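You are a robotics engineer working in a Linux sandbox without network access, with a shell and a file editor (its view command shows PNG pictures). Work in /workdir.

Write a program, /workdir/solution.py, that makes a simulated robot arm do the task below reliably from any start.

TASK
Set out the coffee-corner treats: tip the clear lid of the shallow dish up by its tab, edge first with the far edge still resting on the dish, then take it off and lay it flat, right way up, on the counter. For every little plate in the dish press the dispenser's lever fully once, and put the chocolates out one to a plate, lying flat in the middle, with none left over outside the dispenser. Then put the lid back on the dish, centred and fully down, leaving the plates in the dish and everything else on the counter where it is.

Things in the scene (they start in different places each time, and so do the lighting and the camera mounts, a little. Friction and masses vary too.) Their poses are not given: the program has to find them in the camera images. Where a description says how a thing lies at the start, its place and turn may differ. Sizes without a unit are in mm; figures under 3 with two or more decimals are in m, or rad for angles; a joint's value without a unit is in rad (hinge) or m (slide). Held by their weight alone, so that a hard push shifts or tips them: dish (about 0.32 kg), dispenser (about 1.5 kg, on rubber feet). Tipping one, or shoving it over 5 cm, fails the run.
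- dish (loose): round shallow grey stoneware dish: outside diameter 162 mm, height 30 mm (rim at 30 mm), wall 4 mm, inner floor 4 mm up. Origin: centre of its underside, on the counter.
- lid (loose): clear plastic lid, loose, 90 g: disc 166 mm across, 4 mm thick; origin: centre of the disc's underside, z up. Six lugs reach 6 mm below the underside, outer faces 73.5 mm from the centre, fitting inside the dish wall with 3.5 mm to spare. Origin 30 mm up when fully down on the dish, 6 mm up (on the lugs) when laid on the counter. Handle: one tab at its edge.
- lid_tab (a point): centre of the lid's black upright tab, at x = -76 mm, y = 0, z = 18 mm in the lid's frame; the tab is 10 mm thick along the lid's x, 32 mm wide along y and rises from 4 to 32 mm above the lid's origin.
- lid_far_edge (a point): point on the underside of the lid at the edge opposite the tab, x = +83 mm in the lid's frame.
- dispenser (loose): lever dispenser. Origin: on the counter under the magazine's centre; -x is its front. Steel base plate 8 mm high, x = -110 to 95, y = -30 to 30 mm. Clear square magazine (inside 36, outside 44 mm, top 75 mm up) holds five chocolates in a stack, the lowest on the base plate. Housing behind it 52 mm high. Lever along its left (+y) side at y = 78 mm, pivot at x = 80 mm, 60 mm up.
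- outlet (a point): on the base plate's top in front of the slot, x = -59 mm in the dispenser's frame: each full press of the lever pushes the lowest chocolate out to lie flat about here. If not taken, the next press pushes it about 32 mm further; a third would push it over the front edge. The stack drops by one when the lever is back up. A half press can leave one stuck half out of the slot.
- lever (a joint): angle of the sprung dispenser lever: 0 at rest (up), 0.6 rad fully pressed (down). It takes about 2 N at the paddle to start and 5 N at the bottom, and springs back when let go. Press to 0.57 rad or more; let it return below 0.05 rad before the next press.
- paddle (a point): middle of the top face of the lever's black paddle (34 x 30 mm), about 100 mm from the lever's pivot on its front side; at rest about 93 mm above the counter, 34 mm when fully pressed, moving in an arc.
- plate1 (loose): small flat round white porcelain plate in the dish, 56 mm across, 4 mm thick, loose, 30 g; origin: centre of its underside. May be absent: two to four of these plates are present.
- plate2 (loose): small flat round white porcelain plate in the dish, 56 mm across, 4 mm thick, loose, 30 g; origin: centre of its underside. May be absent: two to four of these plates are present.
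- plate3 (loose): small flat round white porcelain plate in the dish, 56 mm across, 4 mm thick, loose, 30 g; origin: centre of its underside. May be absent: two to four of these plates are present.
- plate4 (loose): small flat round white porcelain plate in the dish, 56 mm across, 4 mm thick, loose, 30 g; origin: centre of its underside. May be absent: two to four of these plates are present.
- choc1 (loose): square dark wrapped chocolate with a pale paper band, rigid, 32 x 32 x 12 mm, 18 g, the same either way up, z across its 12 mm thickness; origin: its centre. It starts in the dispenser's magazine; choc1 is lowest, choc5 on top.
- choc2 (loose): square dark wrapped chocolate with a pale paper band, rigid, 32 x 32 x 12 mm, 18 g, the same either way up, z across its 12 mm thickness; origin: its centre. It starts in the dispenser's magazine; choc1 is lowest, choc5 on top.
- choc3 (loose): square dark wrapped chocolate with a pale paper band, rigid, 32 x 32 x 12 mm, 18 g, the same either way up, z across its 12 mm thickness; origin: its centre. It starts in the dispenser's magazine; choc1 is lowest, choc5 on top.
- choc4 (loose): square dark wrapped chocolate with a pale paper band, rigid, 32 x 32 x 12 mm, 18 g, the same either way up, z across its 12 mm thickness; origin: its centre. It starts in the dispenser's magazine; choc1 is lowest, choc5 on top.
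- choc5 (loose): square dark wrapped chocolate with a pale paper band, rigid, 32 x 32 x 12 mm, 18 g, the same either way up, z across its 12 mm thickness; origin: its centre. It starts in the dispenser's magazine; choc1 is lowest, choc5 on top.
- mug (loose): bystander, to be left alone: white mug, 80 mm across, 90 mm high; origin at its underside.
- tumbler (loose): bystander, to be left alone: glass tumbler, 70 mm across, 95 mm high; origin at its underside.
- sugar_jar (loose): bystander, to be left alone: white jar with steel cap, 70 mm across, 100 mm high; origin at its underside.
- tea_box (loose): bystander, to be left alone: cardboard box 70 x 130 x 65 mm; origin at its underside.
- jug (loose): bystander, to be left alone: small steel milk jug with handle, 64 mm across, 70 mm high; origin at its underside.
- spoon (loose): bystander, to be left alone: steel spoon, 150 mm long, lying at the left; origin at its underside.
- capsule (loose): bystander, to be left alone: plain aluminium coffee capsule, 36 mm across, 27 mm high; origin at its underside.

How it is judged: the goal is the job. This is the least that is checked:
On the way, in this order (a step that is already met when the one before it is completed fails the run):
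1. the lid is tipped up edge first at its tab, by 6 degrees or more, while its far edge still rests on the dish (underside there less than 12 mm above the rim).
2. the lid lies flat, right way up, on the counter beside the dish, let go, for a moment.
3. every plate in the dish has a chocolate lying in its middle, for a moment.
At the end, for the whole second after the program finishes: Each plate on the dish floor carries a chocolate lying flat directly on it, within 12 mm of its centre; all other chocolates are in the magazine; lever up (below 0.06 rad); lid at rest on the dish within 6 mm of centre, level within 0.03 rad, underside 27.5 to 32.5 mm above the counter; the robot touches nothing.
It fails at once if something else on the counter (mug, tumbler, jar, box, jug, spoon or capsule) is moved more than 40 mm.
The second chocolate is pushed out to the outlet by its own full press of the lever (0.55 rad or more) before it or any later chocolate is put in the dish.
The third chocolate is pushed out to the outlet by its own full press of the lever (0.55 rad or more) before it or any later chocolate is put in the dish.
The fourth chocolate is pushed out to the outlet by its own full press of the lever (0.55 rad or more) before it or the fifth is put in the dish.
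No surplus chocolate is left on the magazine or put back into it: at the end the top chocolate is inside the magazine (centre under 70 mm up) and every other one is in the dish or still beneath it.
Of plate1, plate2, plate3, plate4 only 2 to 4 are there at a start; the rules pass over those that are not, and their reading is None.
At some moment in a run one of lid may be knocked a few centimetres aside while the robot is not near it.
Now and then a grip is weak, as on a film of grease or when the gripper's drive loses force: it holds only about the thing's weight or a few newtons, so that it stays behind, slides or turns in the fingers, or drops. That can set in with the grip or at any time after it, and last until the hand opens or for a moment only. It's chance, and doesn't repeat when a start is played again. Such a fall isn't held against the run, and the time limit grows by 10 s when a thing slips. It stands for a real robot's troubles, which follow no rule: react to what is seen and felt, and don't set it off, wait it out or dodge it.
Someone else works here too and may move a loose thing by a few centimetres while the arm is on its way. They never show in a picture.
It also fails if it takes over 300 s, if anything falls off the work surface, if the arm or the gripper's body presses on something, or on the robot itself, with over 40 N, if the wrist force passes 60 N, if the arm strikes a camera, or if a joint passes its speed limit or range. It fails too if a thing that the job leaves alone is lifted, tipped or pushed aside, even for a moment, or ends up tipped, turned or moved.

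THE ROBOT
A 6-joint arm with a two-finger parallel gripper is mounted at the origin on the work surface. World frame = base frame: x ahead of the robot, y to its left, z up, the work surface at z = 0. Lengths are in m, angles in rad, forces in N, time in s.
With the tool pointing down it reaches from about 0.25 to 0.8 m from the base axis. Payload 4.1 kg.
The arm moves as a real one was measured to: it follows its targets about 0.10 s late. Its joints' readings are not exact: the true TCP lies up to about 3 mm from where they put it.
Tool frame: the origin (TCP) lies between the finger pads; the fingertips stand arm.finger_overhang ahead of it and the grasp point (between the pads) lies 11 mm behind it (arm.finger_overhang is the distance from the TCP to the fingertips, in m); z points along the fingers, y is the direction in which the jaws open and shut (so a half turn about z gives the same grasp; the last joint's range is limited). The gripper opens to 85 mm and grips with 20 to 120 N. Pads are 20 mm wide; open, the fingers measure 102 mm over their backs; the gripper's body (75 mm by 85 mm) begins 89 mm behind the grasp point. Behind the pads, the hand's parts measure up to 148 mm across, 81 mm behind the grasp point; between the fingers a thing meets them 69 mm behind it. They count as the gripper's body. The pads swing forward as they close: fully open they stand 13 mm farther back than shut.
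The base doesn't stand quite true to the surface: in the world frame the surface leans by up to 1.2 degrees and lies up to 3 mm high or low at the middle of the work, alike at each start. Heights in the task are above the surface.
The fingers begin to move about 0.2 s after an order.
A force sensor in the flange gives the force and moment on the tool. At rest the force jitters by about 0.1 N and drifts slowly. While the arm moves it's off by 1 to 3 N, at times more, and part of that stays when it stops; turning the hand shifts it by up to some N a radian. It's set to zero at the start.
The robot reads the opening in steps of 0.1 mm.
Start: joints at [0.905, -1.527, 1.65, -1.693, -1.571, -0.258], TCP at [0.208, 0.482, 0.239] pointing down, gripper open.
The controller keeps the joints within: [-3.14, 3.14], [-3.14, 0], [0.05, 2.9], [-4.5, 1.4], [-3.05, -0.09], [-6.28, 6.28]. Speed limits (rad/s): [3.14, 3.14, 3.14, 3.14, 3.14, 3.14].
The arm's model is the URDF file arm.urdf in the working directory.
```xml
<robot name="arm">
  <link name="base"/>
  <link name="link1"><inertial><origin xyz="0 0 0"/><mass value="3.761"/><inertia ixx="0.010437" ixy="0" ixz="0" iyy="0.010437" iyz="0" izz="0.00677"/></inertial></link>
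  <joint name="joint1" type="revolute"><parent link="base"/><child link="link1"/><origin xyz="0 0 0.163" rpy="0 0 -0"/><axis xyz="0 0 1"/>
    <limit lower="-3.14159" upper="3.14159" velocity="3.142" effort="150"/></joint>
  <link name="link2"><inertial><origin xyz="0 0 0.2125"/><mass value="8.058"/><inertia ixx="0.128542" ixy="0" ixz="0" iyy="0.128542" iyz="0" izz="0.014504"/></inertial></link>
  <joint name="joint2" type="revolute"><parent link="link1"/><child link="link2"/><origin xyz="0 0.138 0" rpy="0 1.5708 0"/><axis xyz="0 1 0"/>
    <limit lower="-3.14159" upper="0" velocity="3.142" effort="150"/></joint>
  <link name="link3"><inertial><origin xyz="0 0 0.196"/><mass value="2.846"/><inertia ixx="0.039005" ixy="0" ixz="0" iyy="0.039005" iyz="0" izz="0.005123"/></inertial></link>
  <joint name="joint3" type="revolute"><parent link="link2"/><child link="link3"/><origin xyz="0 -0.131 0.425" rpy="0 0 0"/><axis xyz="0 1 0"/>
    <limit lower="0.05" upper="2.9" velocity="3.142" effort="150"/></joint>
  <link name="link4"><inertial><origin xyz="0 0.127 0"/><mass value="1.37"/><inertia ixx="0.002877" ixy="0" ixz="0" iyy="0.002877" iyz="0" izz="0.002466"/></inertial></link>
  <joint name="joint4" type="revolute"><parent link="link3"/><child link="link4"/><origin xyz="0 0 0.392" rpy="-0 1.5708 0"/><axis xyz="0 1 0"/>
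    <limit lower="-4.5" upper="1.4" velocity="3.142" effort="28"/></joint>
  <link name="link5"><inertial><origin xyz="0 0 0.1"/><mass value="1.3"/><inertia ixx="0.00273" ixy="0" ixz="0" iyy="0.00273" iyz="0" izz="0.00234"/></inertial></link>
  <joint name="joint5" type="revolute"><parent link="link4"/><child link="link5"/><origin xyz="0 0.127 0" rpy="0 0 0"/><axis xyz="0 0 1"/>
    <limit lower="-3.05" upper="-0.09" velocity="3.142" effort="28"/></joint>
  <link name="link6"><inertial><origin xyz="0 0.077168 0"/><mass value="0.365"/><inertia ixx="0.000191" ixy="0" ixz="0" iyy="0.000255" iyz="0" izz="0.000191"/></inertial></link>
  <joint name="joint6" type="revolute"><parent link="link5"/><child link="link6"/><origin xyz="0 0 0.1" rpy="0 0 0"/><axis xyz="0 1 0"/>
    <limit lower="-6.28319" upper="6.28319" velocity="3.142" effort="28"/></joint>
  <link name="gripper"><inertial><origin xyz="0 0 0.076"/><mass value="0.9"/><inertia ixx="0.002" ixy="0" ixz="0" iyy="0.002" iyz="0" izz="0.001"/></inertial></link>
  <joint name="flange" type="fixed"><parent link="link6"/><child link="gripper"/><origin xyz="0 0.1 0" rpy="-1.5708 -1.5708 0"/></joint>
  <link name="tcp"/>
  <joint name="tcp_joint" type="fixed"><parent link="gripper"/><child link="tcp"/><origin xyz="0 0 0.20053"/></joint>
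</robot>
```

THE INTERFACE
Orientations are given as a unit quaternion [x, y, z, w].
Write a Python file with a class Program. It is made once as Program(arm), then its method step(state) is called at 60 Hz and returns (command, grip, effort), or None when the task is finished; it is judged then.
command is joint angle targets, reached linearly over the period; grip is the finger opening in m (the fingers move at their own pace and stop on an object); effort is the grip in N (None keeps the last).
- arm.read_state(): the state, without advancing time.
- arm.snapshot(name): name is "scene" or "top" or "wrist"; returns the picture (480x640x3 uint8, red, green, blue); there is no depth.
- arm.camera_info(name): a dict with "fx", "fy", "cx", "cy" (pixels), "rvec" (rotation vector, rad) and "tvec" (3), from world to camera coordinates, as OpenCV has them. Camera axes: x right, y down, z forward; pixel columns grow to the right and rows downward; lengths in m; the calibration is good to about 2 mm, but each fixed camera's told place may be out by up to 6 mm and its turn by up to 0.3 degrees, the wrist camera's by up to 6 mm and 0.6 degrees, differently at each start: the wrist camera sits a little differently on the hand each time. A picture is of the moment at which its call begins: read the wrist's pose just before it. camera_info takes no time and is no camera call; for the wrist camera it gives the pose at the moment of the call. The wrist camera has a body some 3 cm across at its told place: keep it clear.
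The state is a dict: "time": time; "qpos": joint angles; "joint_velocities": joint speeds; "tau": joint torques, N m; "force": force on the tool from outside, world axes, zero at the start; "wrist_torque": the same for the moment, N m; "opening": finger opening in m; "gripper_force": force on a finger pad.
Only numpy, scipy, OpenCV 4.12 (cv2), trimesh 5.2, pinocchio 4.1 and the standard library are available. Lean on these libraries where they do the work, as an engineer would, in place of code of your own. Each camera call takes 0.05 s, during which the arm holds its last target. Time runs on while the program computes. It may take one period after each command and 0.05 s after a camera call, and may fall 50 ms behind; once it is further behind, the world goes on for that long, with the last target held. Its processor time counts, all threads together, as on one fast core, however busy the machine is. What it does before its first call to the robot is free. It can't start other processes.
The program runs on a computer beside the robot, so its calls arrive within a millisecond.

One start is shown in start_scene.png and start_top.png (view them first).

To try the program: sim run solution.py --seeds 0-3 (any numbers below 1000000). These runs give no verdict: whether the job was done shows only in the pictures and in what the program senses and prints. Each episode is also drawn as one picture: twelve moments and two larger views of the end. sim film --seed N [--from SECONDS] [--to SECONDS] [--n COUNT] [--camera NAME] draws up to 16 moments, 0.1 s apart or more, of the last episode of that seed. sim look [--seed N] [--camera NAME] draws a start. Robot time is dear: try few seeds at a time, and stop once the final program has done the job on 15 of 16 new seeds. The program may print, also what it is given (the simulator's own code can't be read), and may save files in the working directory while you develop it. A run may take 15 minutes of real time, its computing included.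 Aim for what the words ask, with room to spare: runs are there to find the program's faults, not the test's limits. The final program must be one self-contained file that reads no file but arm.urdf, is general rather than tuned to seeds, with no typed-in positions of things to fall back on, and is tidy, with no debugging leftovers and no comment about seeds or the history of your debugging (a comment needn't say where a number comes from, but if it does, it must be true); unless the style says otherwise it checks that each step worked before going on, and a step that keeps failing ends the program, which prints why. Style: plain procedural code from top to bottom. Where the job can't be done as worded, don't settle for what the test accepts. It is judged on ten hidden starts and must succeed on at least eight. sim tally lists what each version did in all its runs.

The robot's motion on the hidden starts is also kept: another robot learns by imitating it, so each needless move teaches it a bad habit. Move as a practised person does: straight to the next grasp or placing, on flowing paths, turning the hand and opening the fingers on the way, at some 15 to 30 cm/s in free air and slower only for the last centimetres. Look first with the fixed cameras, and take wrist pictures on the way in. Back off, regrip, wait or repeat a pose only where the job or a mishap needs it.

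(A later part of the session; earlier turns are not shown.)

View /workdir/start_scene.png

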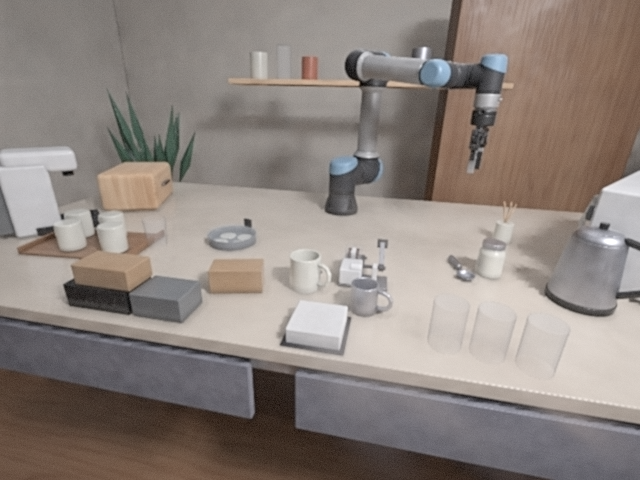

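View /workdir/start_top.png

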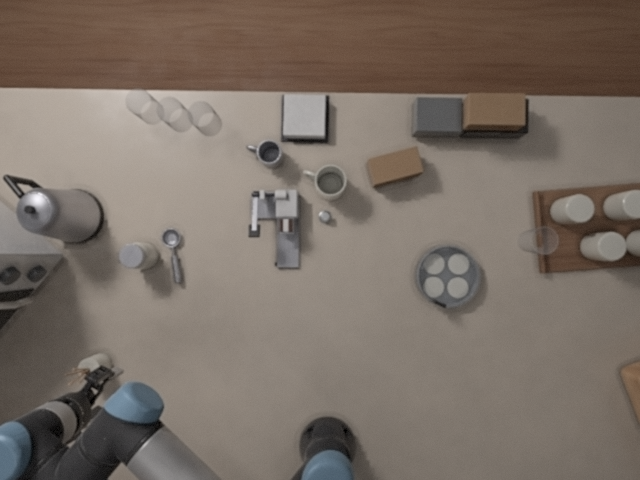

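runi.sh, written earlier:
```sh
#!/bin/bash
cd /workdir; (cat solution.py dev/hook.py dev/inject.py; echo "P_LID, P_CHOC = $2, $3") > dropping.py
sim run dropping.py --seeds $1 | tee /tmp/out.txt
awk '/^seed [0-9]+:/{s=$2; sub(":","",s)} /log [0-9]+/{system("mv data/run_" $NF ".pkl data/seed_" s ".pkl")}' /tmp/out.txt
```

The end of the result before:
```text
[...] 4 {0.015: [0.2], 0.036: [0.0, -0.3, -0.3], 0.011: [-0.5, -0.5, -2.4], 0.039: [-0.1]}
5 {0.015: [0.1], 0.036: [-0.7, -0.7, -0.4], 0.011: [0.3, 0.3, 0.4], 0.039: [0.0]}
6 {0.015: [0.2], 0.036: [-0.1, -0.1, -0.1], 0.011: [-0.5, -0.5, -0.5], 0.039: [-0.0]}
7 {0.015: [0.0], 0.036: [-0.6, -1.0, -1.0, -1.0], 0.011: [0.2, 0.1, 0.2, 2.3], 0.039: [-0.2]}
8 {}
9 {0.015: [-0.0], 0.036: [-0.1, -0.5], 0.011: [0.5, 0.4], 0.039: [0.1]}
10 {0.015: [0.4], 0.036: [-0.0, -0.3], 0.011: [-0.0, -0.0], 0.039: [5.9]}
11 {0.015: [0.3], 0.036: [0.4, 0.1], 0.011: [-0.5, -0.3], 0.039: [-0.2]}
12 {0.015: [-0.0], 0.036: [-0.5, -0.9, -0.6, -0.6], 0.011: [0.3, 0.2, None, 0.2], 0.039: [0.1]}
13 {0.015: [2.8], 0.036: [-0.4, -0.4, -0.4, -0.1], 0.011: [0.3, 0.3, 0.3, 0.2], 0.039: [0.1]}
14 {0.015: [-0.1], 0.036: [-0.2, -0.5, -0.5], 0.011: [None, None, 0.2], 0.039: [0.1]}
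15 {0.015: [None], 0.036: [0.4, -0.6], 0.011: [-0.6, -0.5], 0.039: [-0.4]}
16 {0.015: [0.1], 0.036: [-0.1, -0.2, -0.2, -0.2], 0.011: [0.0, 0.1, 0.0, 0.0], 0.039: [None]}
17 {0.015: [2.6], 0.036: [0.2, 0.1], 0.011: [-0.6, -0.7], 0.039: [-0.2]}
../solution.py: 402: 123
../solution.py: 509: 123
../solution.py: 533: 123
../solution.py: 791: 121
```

```bash
cd /workdir/dev && cat > e1.py <<'E'
from ed import *
between('    robot.grip = 0.0\n    for _ in range(TRIES):\n        if (yield from approach(aim, see_dispenser','def empty_plates','''    robot.grip = 0.0
    for _ in range(TRIES):
        if not (yield from approach(aim, see_dispenser, above=0.025)):
            continue
        felt = yield from touch_down(PADDLE_DOWN, 0.004, 0.02)
        yield from rise_to(0.085)
        scene.choc = outlet = compose(scene.dispenser, make_pose(*OUTLET))
        if felt is not None and felt < PADDLE_DOWN + 0.003:
            return
        print("the lever's stop was not felt; looking at the outlet before pressing again")
        if (yield from approach(lambda: outlet, see_choc, above=0.05)) and apart(scene.choc, outlet) < 0.004:
            return
    raise Failure("the lever cannot be pressed fully")


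''')
rep('''    masks = np.array([shape(*np.moveaxis(-placed(make_pose(yaw=-yaw), local)[..., :2], 2, 0)) for yaw in yaws], np.float32)
''','''    turned = [-placed(make_pose(yaw=-yaw), local) for yaw in yaws]
    masks = np.array([shape(cells[..., 0], cells[..., 1]) for cells in turned], np.float32)
''')
rep('''    return (abs(x) < 0.0051) & (abs(y) < 0.016), ((abs(x) > 0.007) | (abs(y) > 0.02)) & (abs(x) < 0.014) & (abs(y) < 0.025)
''','''    x, y = abs(x), abs(y)
    return (x < 0.0051) & (y < 0.016), ((x > 0.007) | (y > 0.02)) & (x < 0.014) & (y < 0.025)
''')
rep('''    fix, agreement = fit_edges(view, outlines, max(rough, key=lambda fit: fit[1])[0], [0.003] * 3 + [0.005] * 3, (3, 2, 2))
''','''    start, _ = max(rough, key=lambda fit: fit[1])
    fix, agreement = fit_edges(view, outlines, start, [0.003] * 3 + [0.005] * 3, (3, 2, 2))
''')
rep('''    points = np.vstack([obstacles()] + [placed(plate.choc, outline) for plate in scene.plates if plate.choc is not None])
''','''    points = np.vstack([obstacles()] + [placed(choc, outline) for choc in served_chocs()])
''')
rep('''    served = [placed(plate.choc, CHOC) for plate in scene.plates if plate.choc is not None]
    view = hiding(view, [placed(scene.dispenser, MAGAZINE), *served])
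''','''    view = hiding(view, [placed(scene.dispenser, MAGAZINE)] + [placed(choc, CHOC) for choc in served_chocs()])
''')
rep('''def see_choc(''','''def served_chocs():
    return [plate.choc for plate in scene.plates if plate.choc is not None]


def see_choc(''')
done()
E
python e1.py; cat inject.py runi.sh
cat > fault.py <<'E'

# ======== development: forced faults
_once = {"seat": 2, "press": 1}
_td = touch_down
def touch_down(height, *a, **k):
    if robot.held and robot.held.solid is TAB and height > 0.03 and _once["seat"]:
        _once["seat"] -= 1
        a_ = np.random.default_rng(int(scene.dish[0] * 1e6) + _once["seat"]).uniform(0, 6.28)
        print("forced seat error", round(np.degrees(a_ - scene.lid[5]) % 360)); stroke(make_pose(.0042 * np.cos(a_), .0042 * np.sin(a_)))
    r = yield from _td(height, *a, **k)
    if not robot.held and _once["press"]:
        _once["press"] = 0; return None
    return r
E
cat > runf.sh <<'E'
#!/bin/bash
cd /workdir; cat solution.py dev/hook.py dev/fault.py > faulty.py
sim run faulty.py --seeds $1 | tee /tmp/out.txt
awk '/^seed [0-9]+:/{s=$2; sub(":","",s)} /log [0-9]+/{system("mv data/run_" $NF ".pkl data/seed_" s ".pkl")}' /tmp/out.txt
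E
chmod +x runf.sh; ./runf.sh 14,18,19; python t17.py 14 18 19 | awk '$1>20 || $1=="end" || $1=="seed"' | cut -c1-120
```

```text


# ======== development only: let go of things now and then, unknown to the program
import random as _rd
_P2 = Program
class Program(_P2):
    since = None; at = None; until = -1; drops = 0
    def step(s, st):
        r = _P2.step(s, st); t = st["time"]
        if r is None: return r
        if robot.held and s.since is None:
            s.since = t; lid = robot.held.width < .02; s.w = robot.held.width
            if s.drops < 4 and _rd.random() < (P_LID if lid else P_CHOC):
                s.at = t + _rd.uniform(0, 1.6 if lid else 3.0)
        if not robot.held: s.since = s.at = None
        if s.at and t >= s.at:
            print(f"  (drop of {s.w} at {t:.1f}, {t - s.since:.1f} s after the grip)"); s.until = t + .15; s.at = None; s.drops += 1
        return (r[0], s.w + .006, r[2]) if t < s.until else r
#!/bin/bash
cd /workdir; (cat solution.py dev/hook.py dev/inject.py; echo "P_LID, P_CHOC = $2, $3") > dropping.py
sim run dropping.py --seeds $1 | tee /tmp/out.txt
awk '/^seed [0-9]+:/{s=$2; sub(":","",s)} /log [0-9]+/{system("mv data/run_" $NF ".pkl data/seed_" s ".pkl")}' /tmp/out.txt
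seed 14: ran (49.15 s)
  peaks (forces smoothed over 0.04 s; joint_speed as a share of its limit): {'wrist_N': 13.89, 'joint_speed': 0.33}; upsets: ['lid knocked at 23.0 s']
  printed:
    log 105120622346
    the lever's stop was not felt; looking at the outlet before pressing again
    forced seat error 244
    the lid is not seated
    forced seat error 304
    the lid is not seated
    done: 3 plates served
seed 18: ran (48.77 s)
  peaks (forces smoothed over 0.04 s; joint_speed as a share of its limit): {'wrist_N': 14.91, 'joint_speed': 0.59}; upsets: ['lid knocked at 23.9 s']
  printed:
    log 105474261997
    the lever's stop was not felt; looking at the outlet before pressing again
    forced seat error 163
    the lid is not seated
    forced seat error 57
    the lid is not seated
    done: 2 plates served
seed 19: ran (63.92 s, 0.1 s of it while the program computed)
  peaks (forces smoothed over 0.04 s; joint_speed as a share of its limit): {'wrist_N': 13.24, 'joint_speed': 0.39}; upsets: ['lid knocked at 9.3 s']
  printed:
    log 106159645239
    the lever's stop was not felt; looking at the outlet before pressing again
    forced seat error 123
    the lid is not seated
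    forced seat error 139
    the lid is not seated
    done: 4 plates served
seed 14 drawn, picture: /workdir/pics/film_51_14.png
seed 18 drawn, picture: /workdir/pics/film_51_18.png
seed 19 drawn, picture: /workdir/pics/film_51_19.png
3 run
seed 14
  37.57 at [ -9.6 186.8   6.1] slid 0.0 held [0.7 1. ] dz 2.8 0.71 0.022 
  38.18 at [ -8.4 166.5  68.2] slid 0.0 held [ 0.7 -0.4] dz 2.5 0.58 0.023 
  38.63 at [-2.1 47.2 70.1] slid 0.0 held [-0.1  0.9] dz 0.2 0.00 0.019 dish True [1.2 1.1 0. ] [0.98]
  39.02 at [-0.2  0.1 54.8] slid 0.0 held [-0.  -0.4] dz -0.1 0.00 0.019 dish True [-0.5  0.9  0. ] [0.83]
  end False [-2.  -4.4  3.3] 0.61
  41.57 at [-1.7 -1.2 30.1] slid 0.0 held [ 0.6 -2. ] dz 6.9 0.00 0.018 dish True [0.3 0.4 0. ] [0.7, 0.53, 0.7, 0.24]
  41.72 at [-1.7 -0.5 30.2] slid 0.0 held [ 0.6 -2.6] dz 7.1 0.00 0.018 dish True [0.3 0.4 0. ] [0.72, 0.45, 0.71, 0.28]
  42.10 at [-0.1 -0.3 54.7] slid 0.0 held [ 0.6 -2.7] dz 7.3 0.00 0.019 dish True [-0.  -0.2  0. ] [0.86]
  end False [-1.1 -0.4  2.4] 0.34
  45.27 at [ 2.1 -4.9 30.2] slid 0.0 held [ 0.6 -0.9] dz 7.8 0.00 0.019 dish True [-0.1  0.5  0. ] [0.66, 0.49, 0.66, 0.
  45.42 at [ 2.2 -4.1 30.5] slid 0.0 held [ 0.7 -1.6] dz 7.5 0.00 0.019 dish True [-0.1  0.5  0. ] [0.71, 0.48, 0.72, 0.
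  45.80 at [ 0.1 -0.4 54.7] slid 3.7 held [ 0.4 -1.6] dz 4.4 0.00 0.020 dish True [ 0.  -0.3  0. ] [0.83]
  end True [ 0.1 -2.2 -0.2] 0.96
seed 18
  35.27 at [-103.1  166.2    6.1] slid 0.0 held [ 0.5 -0.4] dz 0.6 0.91 0.022 
  35.92 at [-87.7 141.1  69.4] slid 0.0 held [0.5 0.6] dz -0.3 0.92 0.023 
  36.37 at [-23.2  37.8  70.1] slid 0.0 held [-0.  0.] dz 0.4 0.88 0.019 dish True [ 1.8 -1.4  0. ] [0.68, 0.71, 0.69, 0
  36.75 at [-0.4  0.4 54.8] slid 4.6 held [-0.3 -0.9] dz -1.3 0.31 0.019 dish True [-1.9  1.8  0. ] [0.88]
  end False [-4.2  0.2  0.4] 0.78
  41.20 at [-7.5 -3.1 33. ] slid 0.0 held [0.  2.6] dz 1.3 0.42 0.018 dish True [-0.2 -0.1  0. ] [0.89]
  41.32 at [-7.6 -3.  33. ] slid 0.0 held [0.1 2.7] dz 2.9 0.47 0.019 dish True [-0.2 -0.1  0. ] [0.91]
  41.70 at [ 0.1 -0.2 54.6] slid 3.3 held [-0.1  2.7] dz 5.9 0.57 0.020 dish True [-0.4  0.   0. ] [0.85]
  end False [1.3 0.7 3.2] 0.43
  44.98 at [ 2.   2.3 30.2] slid 0.0 held [1.5 1.6] dz 3.5 0.46 0.020 dish True [0.  0.2 0. ] [0.86]
  45.13 at [ 2.   2.3 30.5] slid 0.0 held [1.3 1.7] dz 3.5 0.45 0.019 dish True [0.1 0.2 0. ] [0.84]
  45.52 at [ 0.2 -0.2 54.7] slid 0.0 held [1.  1.8] dz 1.8 0.38 0.020 dish True [-0.4 -0.   0. ] [0.85]
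  end True [0.3 0.8 0.4] 0.99
seed 19
  52.78 at [-235.5   27.1    6.1] slid 0.0 held [ 0.3 -3.9] dz 1.0 0.99 0.020 
  53.57 at [-173.3   16.9   70.1] slid 0.0 held [0.2 0.5] dz 0.1 0.97 0.020 
  54.02 at [-48.3   4.9  70. ] slid 0.0 held [0.1 0.1] dz 0.9 0.73 0.019 dish True [3.5 0.1 0. ] [0.4, 0.51, 0.37, 0.39]
  54.40 at [-0.8 -0.1 54.8] slid 0.0 held [-0.1  0. ] dz 0.0 0.56 0.019 dish True [-5.8  0.5  0. ] [0.93]
  end False [-1.1  4.6  0.3] 0.58
  56.95 at [-2.2  0.9 30.1] slid 0.0 held [0.2 2.2] dz 6.8 0.91 0.020 dish True [-0.2 -0.5  0. ] [0.82]
  57.10 at [-2.3  0.6 30.3] slid 0.0 held [0.2 2.5] dz 6.5 0.89 0.020 dish True [-0.2 -0.5  0. ] [0.8]
  57.48 at [ 0.3  0.6 54.6] slid 0.0 held [0.9 0.4] dz 2.3 0.49 0.021 dish True [-0.4 -0.   0. ] [0.86]
  end False [1.  2.8 2.4] 0.77
  60.37 at [-0.3 -0.  30.1] slid 0.0 held [1.  1.8] dz 2.9 0.60 0.020 dish True [-0.2 -0.4  0. ] [0.87]
  60.52 at [-0.4 -0.4 30.4] slid 0.0 held [1.  2.1] dz 2.8 0.58 0.020 dish True [-0.3 -0.4  0. ] [0.83]
  60.90 at [ 0.4  0.5 54.7] slid 0.0 held [-0.3  0. ] dz 2.1 0.53 0.021 dish True [-0.3 -0.   0. ] [0.84]
  end True [-0.7  0.2  1.1] 0.96
```

```bash
cd /workdir/dev && cat > t20.py <<'E'
from replay import *
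np.set_printoptions(precision=1,floatmode='fixed',sign=' ')
out=[]
for seed in sys.argv[1:]:
    R=load(seed);P=pictures(R);p=P[0][0];so.set_up_arm(Arm({'state':p[4],'wrist':p[2:4]}));so.calibrate_wrist_camera()
    for n,(p,f) in enumerate(P):
        if not(n==len(P)-1 or any(g[3]=='lid_is_seated' for g in f)): continue
        felt=[r[3][0] for r in R if r[0]=='ev' and r[2]=='<touch_down' and r[1]<p[4]['time']][-1]
        robot.arm=Arm({'state':p[4],p[1]:p[2:4]});vars(scene).update(copy.deepcopy(p[7]));robot.held=None;v=so.take_picture('wrist')
        so.see_lid(v,.03);d0=so.make_pose(*scene.dish[:2],yaw=scene.lid[5])
        d,a=so.fit_edges(v,[(v.cool,.012,so.silhouette(v,so.DISH_RIM,d0))],d0,[.003,.003,.0003,0,0,0],(6,4,2))
        seat=d+so.make_pose(z=so.RIM);ol=[(v.light,.02,np.vstack([so.silhouette(v,l,seat) for l in so.LUGS]))]
        q,b=so.fit_edges(v,ol,seat,[.003,.003,.003,0,0,.04]);q0,b0=so.fit_edges(v,ol,seat,[.003,.003,0,0,0,.04])
        q2,c=so.fit_edges(v,ol,q,[.003,.003,.003,.04,.04,.04],(4,2,2))
        print(f'{seed:>3}',f"{p[4]['time']:.0f}",'last' if n==len(P)-1 else 'BAD ','felt',felt and f'{(felt-.039)*1e3:4.1f}','dish',so.relative(d0,d)[:2]*1e3,f'{a:.2f}','lugs',so.relative(seat,q)[:3]*1e3,f'{b:.2f}','level',so.relative(seat,q0)[:2]*1e3,f'{b0:.2f}','tilt',so.relative(seat,q2)[:5]*1e3,f'{c:.2f}')
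E
python t20.py 0 2 3 4 5 6 7 9 10 11 12 13 15 16 17 14 18 19
```

```text
  0 41 last felt -0.5 dish [-0.1 -1.0] 0.78 lugs [ 0.3  1.3  0.2] 0.97 level [ 0.3  1.3] 0.97 tilt [ 0.3  1.3  0.1 -4.6  1.1] 0.97
  2 54 last felt -0.1 dish [-0.7 -1.2] 0.80 lugs [ 1.2  1.8 -0.3] 0.99 level [ 1.1  1.8] 0.99 tilt [ 1.2  1.7 -0.3  4.5 -2.1] 0.99
  3 52 last felt -0.0 dish [-1.5 -1.1] 0.80 lugs [ 1.4  1.5 -0.1] 1.00 level [ 1.4  1.5] 1.00 tilt [ 1.5  1.6  0.1 -8.2  7.4] 1.00
  4 43 last felt -0.1 dish [ 0.3 -0.8] 0.83 lugs [-0.0  1.9 -0.2] 0.90 level [-0.1  1.9] 0.90 tilt [-0.0  1.9 -0.0  2.5  2.8] 0.90
  5 44 last felt  0.0 dish [ 0.2 -0.0] 0.78 lugs [-0.1  0.3  0.5] 1.00 level [ 0.0  0.3] 1.00 tilt [-0.1  0.3  0.6  0.6  2.5] 1.00
  6 40 last felt -0.0 dish [ 0.2 -1.1] 0.83 lugs [-0.0  2.0 -0.2] 0.93 level [-0.1  2.1] 0.91 tilt [ 0.0  2.0 -0.1 -0.6  1.8] 0.91
  7 49 last felt -0.2 dish [ 0.2 -0.6] 0.84 lugs [ 0.3  1.6  0.5] 0.91 level [ 0.4  1.5] 0.91 tilt [ 0.2  1.6  0.5  2.0 -2.0] 0.92
  9 31 last felt  0.1 dish [ 0.4  0.2] 0.76 lugs [-0.4  0.4  1.0] 1.00 level [-0.1  0.3] 1.00 tilt [-0.5  0.4  1.1  1.5 -0.4] 1.00
 10 36 last felt  5.9 dish [-0.4 -0.6] 0.83 lugs [ 0.9  1.7 -0.1] 0.95 level [ 0.8  1.7] 0.95 tilt [ 0.8  1.7 -0.1  5.3 -2.2] 0.95
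 11 30 last felt -0.2 dish [ 0.7 -0.0] 0.76 lugs [-0.3  0.8  1.0] 0.91 level [ 0.0  0.7] 0.91 tilt [-0.4  0.8  1.1  4.3 -2.1] 0.91
 12 50 last felt  0.1 dish [-0.0  0.1] 0.83 lugs [-0.2 -0.1  0.3] 0.97 level [-0.1 -0.1] 0.97 tilt [-0.2 -0.0  0.3 -5.9  2.0] 0.97
 13 49 last felt  0.1 dish [ 0.3  0.2] 0.80 lugs [-0.2  0.5  0.9] 1.00 level [ 0.1  0.5] 0.99 tilt [-0.2  0.5  0.9  2.1 -0.5] 1.00
 15 46 last felt -0.4 dish [-0.9 -1.4] 0.80 lugs [ 1.1  1.7  0.3] 0.96 level [ 1.2  1.7] 0.96 tilt [  1.2   1.8   0.4 -10.2   3.5] 0.95
 16 48 last felt None dish [ 0.3 -0.2] 0.80 lugs [-0.3  0.2  0.7] 0.95 level [-0.1  0.1] 0.96 tilt [-0.3  0.2  0.5 -4.1 -2.8] 0.95
 17 32 last felt -0.2 dish [ 0.2  0.2] 0.84 lugs [-0.2  0.2  0.3] 0.93 level [-0.1  0.1] 0.93 tilt [-0.2  0.2  0.2  3.4 -2.9] 0.93
 14 40 BAD  felt  5.6 dish [ 0.1 -0.2] 0.90 lugs [-2.1 -4.4  3.6] 0.56 level [-0.8 -4.7] 0.46 tilt [ -2.5  -5.0   3.9 -35.5  27.7] 0.74
 14 44 BAD  felt None dish [-0.2 -0.2] 0.86 lugs [-0.9 -0.1  2.6] 0.36 level [-0.3  0.1] 0.20 tilt [-1.0 -0.3  3.1  2.9  6.3] 0.35
 14 48 last felt  2.9 dish [-0.6 -0.3] 0.68 lugs [ 0.7 -1.9 -0.2] 0.96 level [ 0.7 -1.9] 0.95 tilt [ 0.6 -1.9  0.1 -5.3  2.9] 0.95
 18 38 BAD  felt 11.9 dish [ 0.4 -0.2] 0.88 lugs [-4.6  0.4  0.5] 0.78 level [-4.4  0.4] 0.78 tilt [-5.0  0.6  4.0 -6.2 42.8] 0.90
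 18 44 BAD  felt None dish [ 0.1 -0.1] 0.93 lugs [ 1.2  0.8  3.2] 0.42 level [ 1.7  1.1] 0.33 tilt [ 1.1  0.8  4.0 25.0 -4.8] 0.45
 18 47 last felt None dish [ 0.5 -0.2] 0.84 lugs [-0.2  1.0  0.7] 0.99 level [-0.0  1.0] 0.99 tilt [-0.1  1.0  0.8 -7.8  4.4] 0.99
 19 56 BAD  felt  5.7 dish [ 0.4  0.3] 0.67 lugs [ 1.0  3.2 -4.5] 0.64 level [-1.4  4.3] 0.58 tilt [ 1.2  3.2 -3.8  1.3 15.8] 0.67
 19 59 BAD  felt  0.0 dish [ 0.7  0.4] 0.81 lugs [ 0.3  2.4  2.1] 0.78 level [ 1.4  2.3] 0.57 tilt [-0.2  2.3  3.6 37.6 -0.5] 0.89
 19 63 last felt -0.4 dish [ 0.7  0.6] 0.81 lugs [-1.4 -0.4  0.9] 0.96 level [-1.2 -0.4] 0.97 tilt [-1.4 -0.4  1.2 14.4  2.7] 0.99
```

```bash
cd /workdir/dev && cat > e1.py <<'E'
from ed import *
between('def lid_is_seated','def floor_under','''def lid_is_seated(view):
    """A lug caught on the rim shows as the ring of lugs lying too high or too far off the rim's centre."""
    if not see_lid(view, 0.03):
        return False
    rim = [(view.cool, 0.012, silhouette(view, DISH_RIM, scene.dish))]
    dish, _ = fit_edges(view, rim, scene.dish, [0.003, 0.003, 0, 0, 0, 0], (6, 4, 2))
    seat = dish + make_pose(z=RIM, yaw=scene.lid[5])
    lugs = [(view.light, 0.02, np.vstack([silhouette(view, lug, seat) for lug in LUGS]))]
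    lid, agreement = fit_edges(view, lugs, seat, [0.003] * 3 + [0.04] * 3, (8, 4, 2, 2))
    return agreement > 0.7 and apart(lid, seat) < 0.003 and lid[2] < RIM + 0.0022


''')
done()
E
python e1.py;  python t17.py 0 2 3 4 5 6 7 9 10 11 12 13 15 16 17 14 18 19 | awk '$1=="end" || $1=="seed"' | paste -sd' ' | sed 's/seed/\nseed/g'; ./runi.sh 20,21,22 0.5 0.35
```

```text

seed 0   end True [ 0.5  1.4 -0.2] 0.97 
seed 2   end True [0.9 1.7 0.2] 0.99 
seed 3   end True [1.4 1.5 0.4] 1.0 
seed 4   end True [ 0.   1.9 -0.1] 0.9 
seed 5   end True [-0.1  0.3  0.6] 1.0 
seed 6   end True [ 0.1  2.1 -0.2] 0.91 
seed 7   end True [0.2 1.5 0.7] 0.91 
seed 9   end True [-0.4  0.4  1. ] 1.0 
seed 10   end True [0.8 1.7 0. ] 0.95 
seed 11   end True [-0.5  0.8  1.3] 0.91 
seed 12   end True [-0.1 -0.   0.2] 0.97 
seed 13   end True [-0.2  0.5  1. ] 1.0 
seed 15   end True [1.2 1.8 0.3] 0.96 
seed 16   end True [-0.3  0.2  0.4] 0.95 
seed 17   end True [-0.3  0.2  0.4] 0.93 
seed 14   end False [-1.7 -3.   2. ] 0.51   end False [-0.9 -0.2  2.6] 0.36   end True [ 0.5 -2.   0.2] 0.95 
seed 18   end False [-5.   0.6  3.9] 0.9   end False [2.8 3.4 1.6] 0.59   end True [0.  1.  0.5] 0.99 
seed 19   end False [-2.5  3.8  3.9] 0.78   end False [-0.3  2.4  3.8] 0.9   end True [-1.5 -0.4  1.3] 0.99
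seed 20: ran (50.68 s, 0.09 s of it while the program computed)
  peaks (forces smoothed over 0.04 s; joint_speed as a share of its limit): {'wrist_N': 16.75, 'joint_speed': 0.47}
  printed:
    log 426605783755
    done: 4 plates served
seed 21: ran (21.22 s, 0.05 s of it while the program computed)
  peaks (forces smoothed over 0.04 s; joint_speed as a share of its limit): {'wrist_N': 65.25, 'joint_speed': 0.47}
  printed:
    log 425762903154
      (drop of 0.01 at 3.8, 0.5 s after the grip)
    the lid slipped
      (drop of 0.031 at 16.8, 2.8 s after the grip)
    giving up: a chocolate cannot be laid on its plate
seed 22: ran (58.28 s)
  peaks (forces smoothed over 0.04 s; joint_speed as a share of its limit): {'wrist_N': 15.02, 'joint_speed': 0.61}
  printed:
    log 426032583911
      (drop of 0.01 at 4.6, 0.2 s after the grip)
    the lid slipped
      (drop of 0.01 at 7.9, 0.2 s after the grip)
    the lid slipped
      (drop of 0.01 at 12.5, 1.1 s after the grip)
    the lid slipped
      (drop of 0.01 at 15.6, 0.2 s after the grip)
    the lid slipped
    done: 3 plates served
seed 20 drawn, picture: /workdir/pics/film_54_20.png
seed 21 drawn, picture: /workdir/pics/film_54_21.png
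seed 22 drawn, picture: /workdir/pics/film_54_22.png
3 run
```

```bash
cd /workdir/dev && python show.py 21 15.5 22 | cut -c1-170; python - <<'E'
from show import *
for r in load(21):
    if r[0]=='st' and r[1]['time']>16.4 and round(r[1]['time']*60)%4==0: print(f"{r[1]['time']:.2f}",(r[3][:3]*1e3).round(1),r[3][5].round(2),np.round(r[1]['force'],1),round(r[1]['opening']*1e3,1))
E
```

View /workdir/pics/w0.png

```text
       fit [ 0.4325  0.3698 -0.0007  0.      0.      0.    ] 0.87
16.62 <approach (True, array([ 0.4058,  0.409 ,  0.056 ,  0.    ,  0.    , -0.2205]))
16.62 >touch_down [np.float64(0.011), 0.002, 0.01]
17.23 <touch_down (np.float64(0.017892362900695048), array([ 0.4058,  0.409 ,  0.0179,  0.    ,  0.    , -0.2205]))
       see_choc [0.4098 0.4268 0.0146 0.     0.     2.9899] 0.53
       see_choc [0.4079 0.4271 0.0145 0.     0.     2.9909] 0.46
       see_choc [0.4096 0.427  0.0141 0.     0.     2.9888] 0.7
       see_choc [0.4078 0.4274 0.014  0.     0.     2.9917] 0.63
18.00 <put_choc (np.False_, array([ 0.4058,  0.409 ,  0.0779,  0.    ,  0.    , -0.2205]))
       see_choc [0.4099 0.4268 0.0145 0.     0.     2.9898] 0.53
       see_choc [0.4075 0.4272 0.0143 0.     0.     2.9761] 0.49
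       see_choc [0.4099 0.4269 0.0143 0.     0.     2.9875] 0.68
       see_choc [0.4077 0.4273 0.0141 0.     0.     2.9811] 0.62
18.22 <approach (True, array([ 0.4099,  0.4269,  0.061 ,  0.    ,  0.    , -0.1541]))
18.65 <pick_choc (False, array([ 0.4099,  0.4269,  0.0281,  0.0001,  0.0001, -0.1541]))
       see_choc [0.4109 0.4274 0.0148 0.     0.     2.9838] 0.69
       see_choc [0.4101 0.4276 0.0145 0.     0.     2.985 ] 0.66
18.85 <approach (True, array([ 0.4109,  0.4274,  0.061 ,  0.    ,  0.    , -0.1578]))
19.28 <pick_choc (False, array([ 0.411 ,  0.4275,  0.0282,  0.0003, -0.0002, -0.1577]))
       see_choc [0.4117 0.4281 0.0145 0.     0.     2.9735] 0.73
       see_choc [0.41   0.4285 0.0142 0.     0.     2.9741] 0.64
19.48 <approach (True, array([ 0.4117,  0.4281,  0.061 ,  0.    ,  0.    , -0.1681]))
19.92 <pick_choc (False, array([ 0.4118,  0.4282,  0.0281,  0.0003, -0.0002, -0.1679]))
       see_choc [0.4126 0.429  0.0147 0.     0.     2.9649] 0.73
       see_choc [0.411  0.4293 0.0144 0.     0.     2.9711] 0.62
20.12 <approach (True, array([ 0.4126,  0.429 ,  0.061 ,  0.    ,  0.    , -0.1767]))
20.55 <pick_choc (False, array([ 0.4127,  0.4291,  0.0281,  0.0003, -0.0002, -0.1765]))
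       see_choc [0.4135 0.4297 0.0147 0.     0.     2.9556] 0.72
       see_choc [0.4118 0.4301 0.0143 0.     0.     2.9557] 0.62
20.75 <approach (True, array([ 0.4135,  0.4297,  0.061 ,  0.    ,  0.    , -0.1859]))
21.18 <pick_choc (False, array([ 0.4136,  0.4298,  0.0281,  0.0003, -0.0002, -0.1858]))
16.47 [406.6 374.5  96.2] -0.22 [-0.  -1.6  0.7] 30.5
16.53 [405.9 389.4  93.1] -0.22 [ 0.8 -0.2  0.6] 30.5
16.67 [404.7 407.   77.3] -0.22 [ 0.9 -0.3  1.2] 30.5
16.73 [404.5 410.   67.4] -0.22 [-0.7 -1.   0.4] 30.5
16.80 [404.7 410.5  57.3] -0.22 [-0.7 -1.2  0.1] 30.5
16.87 [405.1 409.9  48.4] -0.22 [-0.8 -1.6  0.3] 30.5
16.93 [405.5 409.3  41. ] -0.22 [ 0.1 -2.   0.1] 30.5
17.00 [405.8 409.1  34.3] -0.22 [ 0.8 -0.7  0.1] 30.5
17.07 [405.8 409.1  27.7] -0.22 [-0.  -1.4  0.1] 34.0
17.13 [405.7 409.   22.4] -0.22 [ 0.2 -1.3  0.2] 37.0
17.20 [405.8 409.   19. ] -0.22 [-0.1 -1.1  0.5] 35.6
17.27 [406.8 409.2  18.1] -0.22 [-3.9 -6.  41.4] 26.3
17.33 [407.1 409.5  19.1] -0.22 [ 1.6 -4.4 13.1] 16.5
17.40 [406.9 409.4  19.1] -0.22 [ 1.4 -2.5 10.7] 6.2
17.47 [406.7 409.5  19. ] -0.22 [ 0.7 -0.8 13.9] 4.8
17.53 [406.7 409.4  19.1] -0.22 [-0.4 -4.4 13.6] 14.6
17.60 [406.6 409.2  18.8] -0.22 [ 0.6 -4.2  7.2] 24.8
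17.67 [406.1 409.1  18.3] -0.22 [ 0.4 -1.3 -0.3] 34.8
17.73 [405.9 409.   18. ] -0.22 [ 0.8 -1.1  0.8] 37.0
17.80 [405.8 409.   18.5] -0.22 [ 0.3 -0.8 -0.5] 37.0
17.87 [405.6 408.9  21.6] -0.22 [ 0.  -1.  -1.3] 37.0
17.93 [405.5 408.9  28.6] -0.22 [ 0.  -1.9 -1.5] 45.0
18.00 [405.6 408.9  39.5] -0.22 [ 1.2 -1.5 -0.7] 46.0
18.07 [405.9 409.1  52.9] -0.22 [ 0.6 -1.2  3.1] 46.0
18.13 [406.  409.3  63.5] -0.22 [-0.1 -2.1  0.2] 46.0
18.27 [407.7 415.9  75.5] -0.2 [-0.3 -2.3  1.8] 44.5
18.33 [409.1 422.2  72.3] -0.17 [-0.2 -1.   1.5] 42.0
18.40 [409.7 425.7  63.9] -0.16 [-0.3 -0.5  1.3] 42.0
18.47 [409.8 426.7  53.6] -0.16 [ 0.5 -1.   0.6] 42.0
18.53 [409.9 426.9  43.4] -0.15 [ 1.3 -1.4  0.4] 42.0
18.60 [409.9 426.9  33.4] -0.15 [-0.2 -0.6  0.5] 42.0
18.67 [410.5 427.7  24.8] -0.15 [-15.3 -11.2  82. ] 42.0
18.73 [411.6 428.1  26.8] -0.15 [ 3.6 -3.  10.5] 42.0
18.87 [409.9 426.9  34.7] -0.15 [ 0.5 -1.  -0.7] 42.0
18.93 [409.7 426.8  42.7] -0.15 [ 0.5 -1.8 -1.2] 42.0
19.00 [410.2 427.1  51. ] -0.15 [ 1.1 -1.5  1.9] 42.0
19.07 [410.8 427.5  52.9] -0.16 [ 0.4 -1.3  2.4] 42.0
19.13 [411.  427.6  47.3] -0.16 [-0.  -1.4  1.2] 42.0
19.20 [411.1 427.5  38.4] -0.16 [ 0.8 -0.9  0.9] 42.0
19.27 [411.  427.5  28.5] -0.16 [ 1.2 -1.4 -0.3] 42.0
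19.33 [412.8 429.3  25.5] -0.16 [-5.5 -6.9 52.2] 42.0
19.40 [411.7 427.9  27.8] -0.16 [ 0.6 -1.6 -0.2] 42.0
19.53 [410.7 427.3  38.2] -0.16 [ 0.  -0.9 -1.7] 42.0
19.60 [410.9 427.5  47.4] -0.16 [-0.3 -1.5  0.8] 42.0
19.67 [411.4 427.9  53. ] -0.16 [ 0.5 -1.9  2.2] 42.0
19.73 [411.8 428.2  50.9] -0.16 [ 1.1 -1.1  1.9] 42.0
19.80 [411.9 428.3  43.1] -0.17 [ 0.7 -1.5  1.5] 42.0
19.87 [411.8 428.2  33.4] -0.17 [ 1.2 -2.  -0.1] 42.0
19.93 [412.3 429.   24.8] -0.17 [-14.7 -11.6  80.5] 42.0
20.00 [413.4 429.3  26.8] -0.17 [ 3.7 -2.7 10.4] 42.0
20.13 [411.8 428.2  34.7] -0.17 [ 0.4 -1.  -0.8] 42.0
20.20 [411.6 428.   42.8] -0.17 [ 0.3 -2.  -0.1] 42.0
20.27 [412.  428.4  51.1] -0.17 [-0.4 -2.   2.1] 42.0
20.33 [412.6 428.9  52.9] -0.17 [ 0.3 -1.6  1.7] 42.0
20.40 [412.8 429.1  47.4] -0.17 [ 0.2 -1.2  1. ] 42.0
20.47 [412.8 429.1  38.4] -0.18 [ 0.2 -1.5  0.4] 42.0
20.53 [412.7 429.   28.5] -0.18 [ 0.3 -1.6  0.6] 42.0
20.60 [414.6 430.8  25.5] -0.18 [-4.7 -7.  51.3] 42.0
20.67 [413.5 429.5  27.8] -0.18 [ 0.7 -1.4 -1.4] 42.0
20.80 [412.5 428.9  38.2] -0.18 [ 1.  -1.5 -1.2] 42.0
20.87 [412.7 429.   47.4] -0.18 [-0.3 -1.8  0.9] 42.0
20.93 [413.2 429.5  53. ] -0.18 [ 0.9 -1.5  2.1] 42.0
21.00 [413.6 429.8  50.9] -0.18 [ 0.6 -0.9  1.5] 42.0
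21.07 [413.7 429.9  43.1] -0.18 [ 0.6 -1.1  0.8] 42.0
21.13 [413.6 429.8  33.4] -0.19 [ 0.8 -0.6  0.8] 42.0
```

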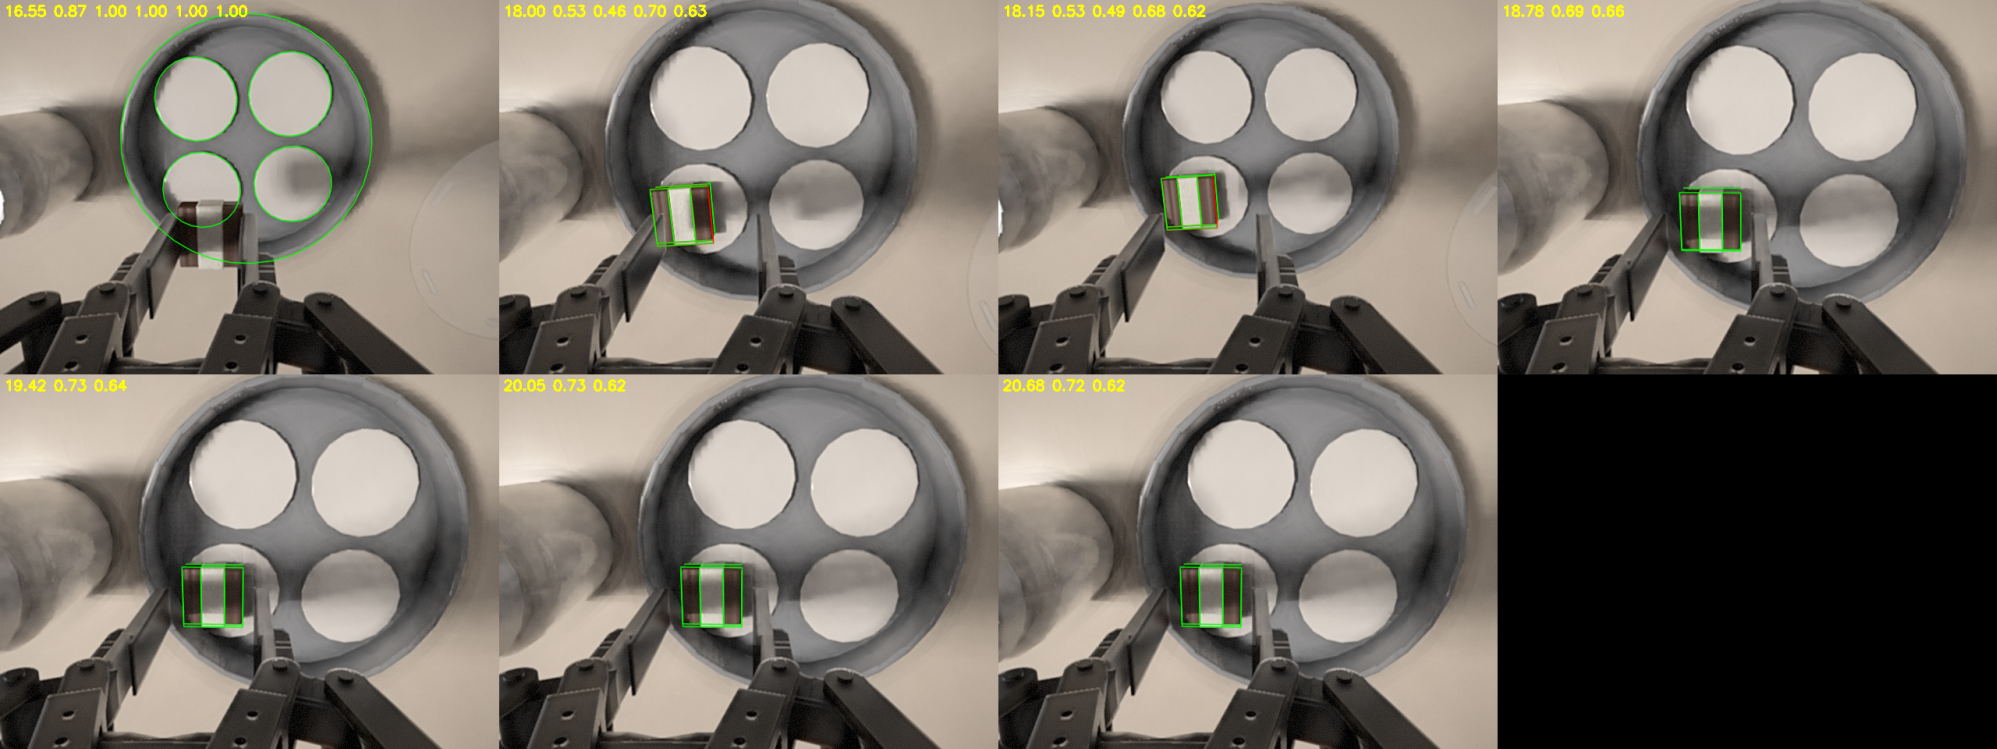

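```bash
cd /workdir/dev && cat > e1.py <<'E'
from ed import *
between('DISPENSER_TOPS = ','def safe_height','''DISPENSER_TOPS = np.vstack([box_mm(range(-22, 23, 11), range(-22, 23, 11), (75,)),
                            box_mm(range(-30, 96, 10), (63, 78, 93), (99,)),
                            box_mm(range(25, 96, 14), range(-30, 61, 15), (72,))])
BASE_PLATE_TOP = box_mm(range(-110, 21, 13), range(-30, 31, 15), (8,))
DISH_TOP = np.vstack([drum_mm(77.5, (30,), 60), drum_mm(81, (30,), 30)])
LID_TOP = drum_mm(83, (4,), 40)
CHOC_TOP = box_mm((-16, 0, 16), (-16, 0, 16), (6,))


def obstacles(with_tab=True):
    """Points on the tops of the things that the hand has to clear."""
    points = [scene.bystanders, placed(scene.dispenser, DISPENSER_TOPS), placed(scene.dish, DISH_TOP)]
    if with_tab and not (robot.held and robot.held.solid is TAB):
        points.append(placed(scene.lid, TAB))
    return np.vstack(points)


''')
between('def clearance','def place_for_lid','''def clearance(hand, opening, points):
    """Least horizontal gap between the hand, with the space between its fingers, and things with these tops."""
    local = transform(np.linalg.inv(frame(hand)), points[apart(points, hand) < 0.12])
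    gap = 1.0
    for part in hand_parts(opening)[:3]:
        near = local[local[:, 2] > part[:, 2].min(), :2]
        gap = (abs(near) - abs(part[:, :2]).max(axis=0)).max(axis=1).min(initial=gap)
    return gap


def roomy_pose(hands, opening):
    """Of these hand poses, one with room for the fingers that is near the first and needs little turning."""
    points = np.vstack([obstacles(), placed(scene.dispenser, BASE_PLATE_TOP), placed(scene.lid, LID_TOP)]
                       + [placed(choc, CHOC_TOP) for choc in served_chocs()])
    points = points[apart(points, hands[0]) < 0.13]

    def merit(hand):
        turn = abs(hand[5] - robot.goal[5])
        effort = 0.001 * turn + 0.001 * (turn > 0.2) + 0.1 * apart(hand, hands[0])
        return min(clearance(hand, opening, points), ELBOW_ROOM) - effort

    return max(hands, key=merit)


''')
rep('''TRIES = 6''','''FINGER_ROOM = 0.004          # wanted beside the fingers
TRIES = 6''')
rep('ELBOW_ROOM','FINGER_ROOM')
rep('''    plate = placed(scene.dispenser, box_mm((-110, -70, -30), (-30, 30), (8,)))
    room = KDTree(np.vstack([obstacles(), plate])[:, :2])''','''    things = np.vstack([obstacles(), placed(scene.dispenser, BASE_PLATE_TOP)])
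    room = KDTree(things[:, :2])''')
rep('''def rise_to(height):''','''def reach_down(height, wary):
    """Lower the open fingers round a thing, feeling their way if wary; tell whether they got there."""
    if wary and not (yield from lower_to(max(height + 0.015, RIM + 0.008), CAREFUL, early=0.15)):
        return False
    return (yield from lower_to(height, GENTLE if wary else BRISK, early=0.05))


def rise_to(height):''')
rep('FAST, VERTICAL, CAREFUL, GENTLE = 0.28, 0.2, 0.1, 0.028','FAST, RISING, SINKING, CAREFUL, GENTLE = 0.28, 0.2, 0.15, 0.1, 0.028')
import ed
ed.s=ed.s.replace('CAREFUL * 1.5','SINKING').replace('BRISK','SINKING').replace('VERTICAL','RISING')
rep('def lower_to(height, speed=SINKING, early=0.0):','def lower_to(height, speed, early):')
rep('''            yield from find_lost_lid()
        elif (yield from lower_to(aim()[2], early=0.05)):
''','''            yield from find_lost_lid()
            continue
        tight = clearance(aim(), robot.grip, obstacles(with_tab=False)) < FINGER_ROOM
        if tight:
            robot.grip = 0.025
        if (yield from reach_down(aim()[2], wary=tight)):
''')
rep('''            yield from release(0.055)
    raise Failure("the lid's tab''','''            yield from release(0.025)
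        yield from rise_to(aim()[2] + 0.04)
    raise Failure("the lid's tab''')
between('def pick_choc','def put_choc','''def pick_choc():
    """Take the loose chocolate by two opposite sides, off centre if something is in the fingers' way."""
    failed = []

    def aim():
        yaw = nearest_turn(scene.choc[5], robot.goal[5], np.pi / 2)
        hands = [compose(make_pose(*scene.choc[:3], yaw=yaw + turn), make_pose(x=shift, z=CHOC_GRIP_Z))
                 for shift in (0, -0.007, 0.007, -0.014, 0.014) for turn in (0, -np.pi / 2, np.pi / 2)]
        untried = [hand for hand in hands
                   if not any(apart(hand, old) < 0.003 and abs(np.sin(hand[5] - old[5])) < 0.3 for old in failed)]
        return roomy_pose(untried or hands, robot.grip)

    for _ in range(TRIES):
        astray = apart(scene.choc, placed(scene.dispenser, OUTLET)) > 0.015
        robot.grip = opening = 0.04 if astray else 0.05
        if not (yield from approach(aim, see_choc, above=0.05)):
            yield from find_lost_choc()
            continue
        if (yield from reach_down(scene.choc[2] + CHOC_GRIP_Z, wary=astray)):
            if (yield from grasp(0.031, CHOC, make_pose(x=relative(robot.goal, scene.choc)[0], z=-CHOC_GRIP_Z))):
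                return
            yield from release(opening)
        failed.append(robot.goal)
    raise Failure("a chocolate cannot be gripped")


''')
rep('''        return roomy_pose([make_pose(*plate.pose[:2], PLATE_TOP + 0.006 + CHOC_GRIP_Z, yaw=yaw) for yaw in yaws], 0.037)
''','''        return roomy_pose([hand_for(make_pose(*plate.pose[:2], PLATE_TOP + 0.006, yaw=yaw)) for yaw in yaws], 0.037)
''')
rep('''            if (yield from pick_choc()) and (yield from put_choc(plate)):
''','''            yield from pick_choc()
            if (yield from put_choc(plate)):
''')
done()
E
python e1.py; python -m pyflakes ../solution.py; sed -n '/^def grip_lid/,/^def tip_lid/p' ../solution.py
cat > t21.py <<'E'
from replay import *
P=pictures(load(21));p=P[-1][0];so.set_up_arm(Arm({'state':p[4]}));robot.arm=Arm({'state':P[1][0][4],**{q[0][1]:q[0][2:4] for q in P[:3]}});so.survey()
vars(scene).update(copy.deepcopy(p[7]));rng=np.random.default_rng(0);C=[];T=time.process_time()
for i in range(600):
    a=rng.uniform(0,6.28);yaw=rng.uniform(-3,3);r=.077
    while 1:
        c=scene.dish+so.make_pose(r*np.cos(a),r*np.sin(a),.014,yaw=yaw)
        if so.apart(so.placed(c,so.CHOC),scene.dish).max()<.077: break
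        r-=.0005
    yaw=so.nearest_turn(c[5],robot.goal[5],np.pi/2)
    hands=[so.compose(so.make_pose(*c[:3],yaw=yaw+t),so.make_pose(x=s,z=so.CHOC_GRIP_Z)) for s in (0,-.007,.007,-.014,.014) for t in (0,-np.pi/2,np.pi/2)]
    h=so.roomy_pose(hands,.04);C.append(77-1e3*so.apart(so.placed(h,so.box_mm((-11,11),(-27,27),(0,))),scene.dish).max())
print(np.percentile(C,[0,5,25,50,100]),(time.process_time()-T)/600)
E
python t21.py
```

```text
def grip_lid():
    """Take the tab across its thickness, so that the pads carry the lid's moment."""
    def aim():
        return pose_of(frame(scene.lid) @ frame(scene.tab_grip), robot.goal[5])

    for _ in range(TRIES):
        robot.grip = 0.055
        if not (yield from approach(aim, see_lid_and_dish, above=0.05, see_early=see_lid_and_dish)):
            yield from find_lost_lid()
            continue
        tight = clearance(aim(), robot.grip, obstacles(with_tab=False)) < FINGER_ROOM
        if tight:
            robot.grip = 0.025
        if (yield from reach_down(aim()[2], wary=tight)):
            if (yield from grasp(0.01, TAB, relative(scene.tab_grip, make_pose()))):
                robot.held.in_hand[0] += tab_shift(take_picture("wrist"), axis=0)
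                return
            yield from release(0.025)
        yield from rise_to(aim()[2] + 0.04)
    raise Failure("the lid's tab cannot be gripped")


def tip_lid():
[-3.363   2.3182  4.0739  5.5785  9.866 ] 0.01118982632
```

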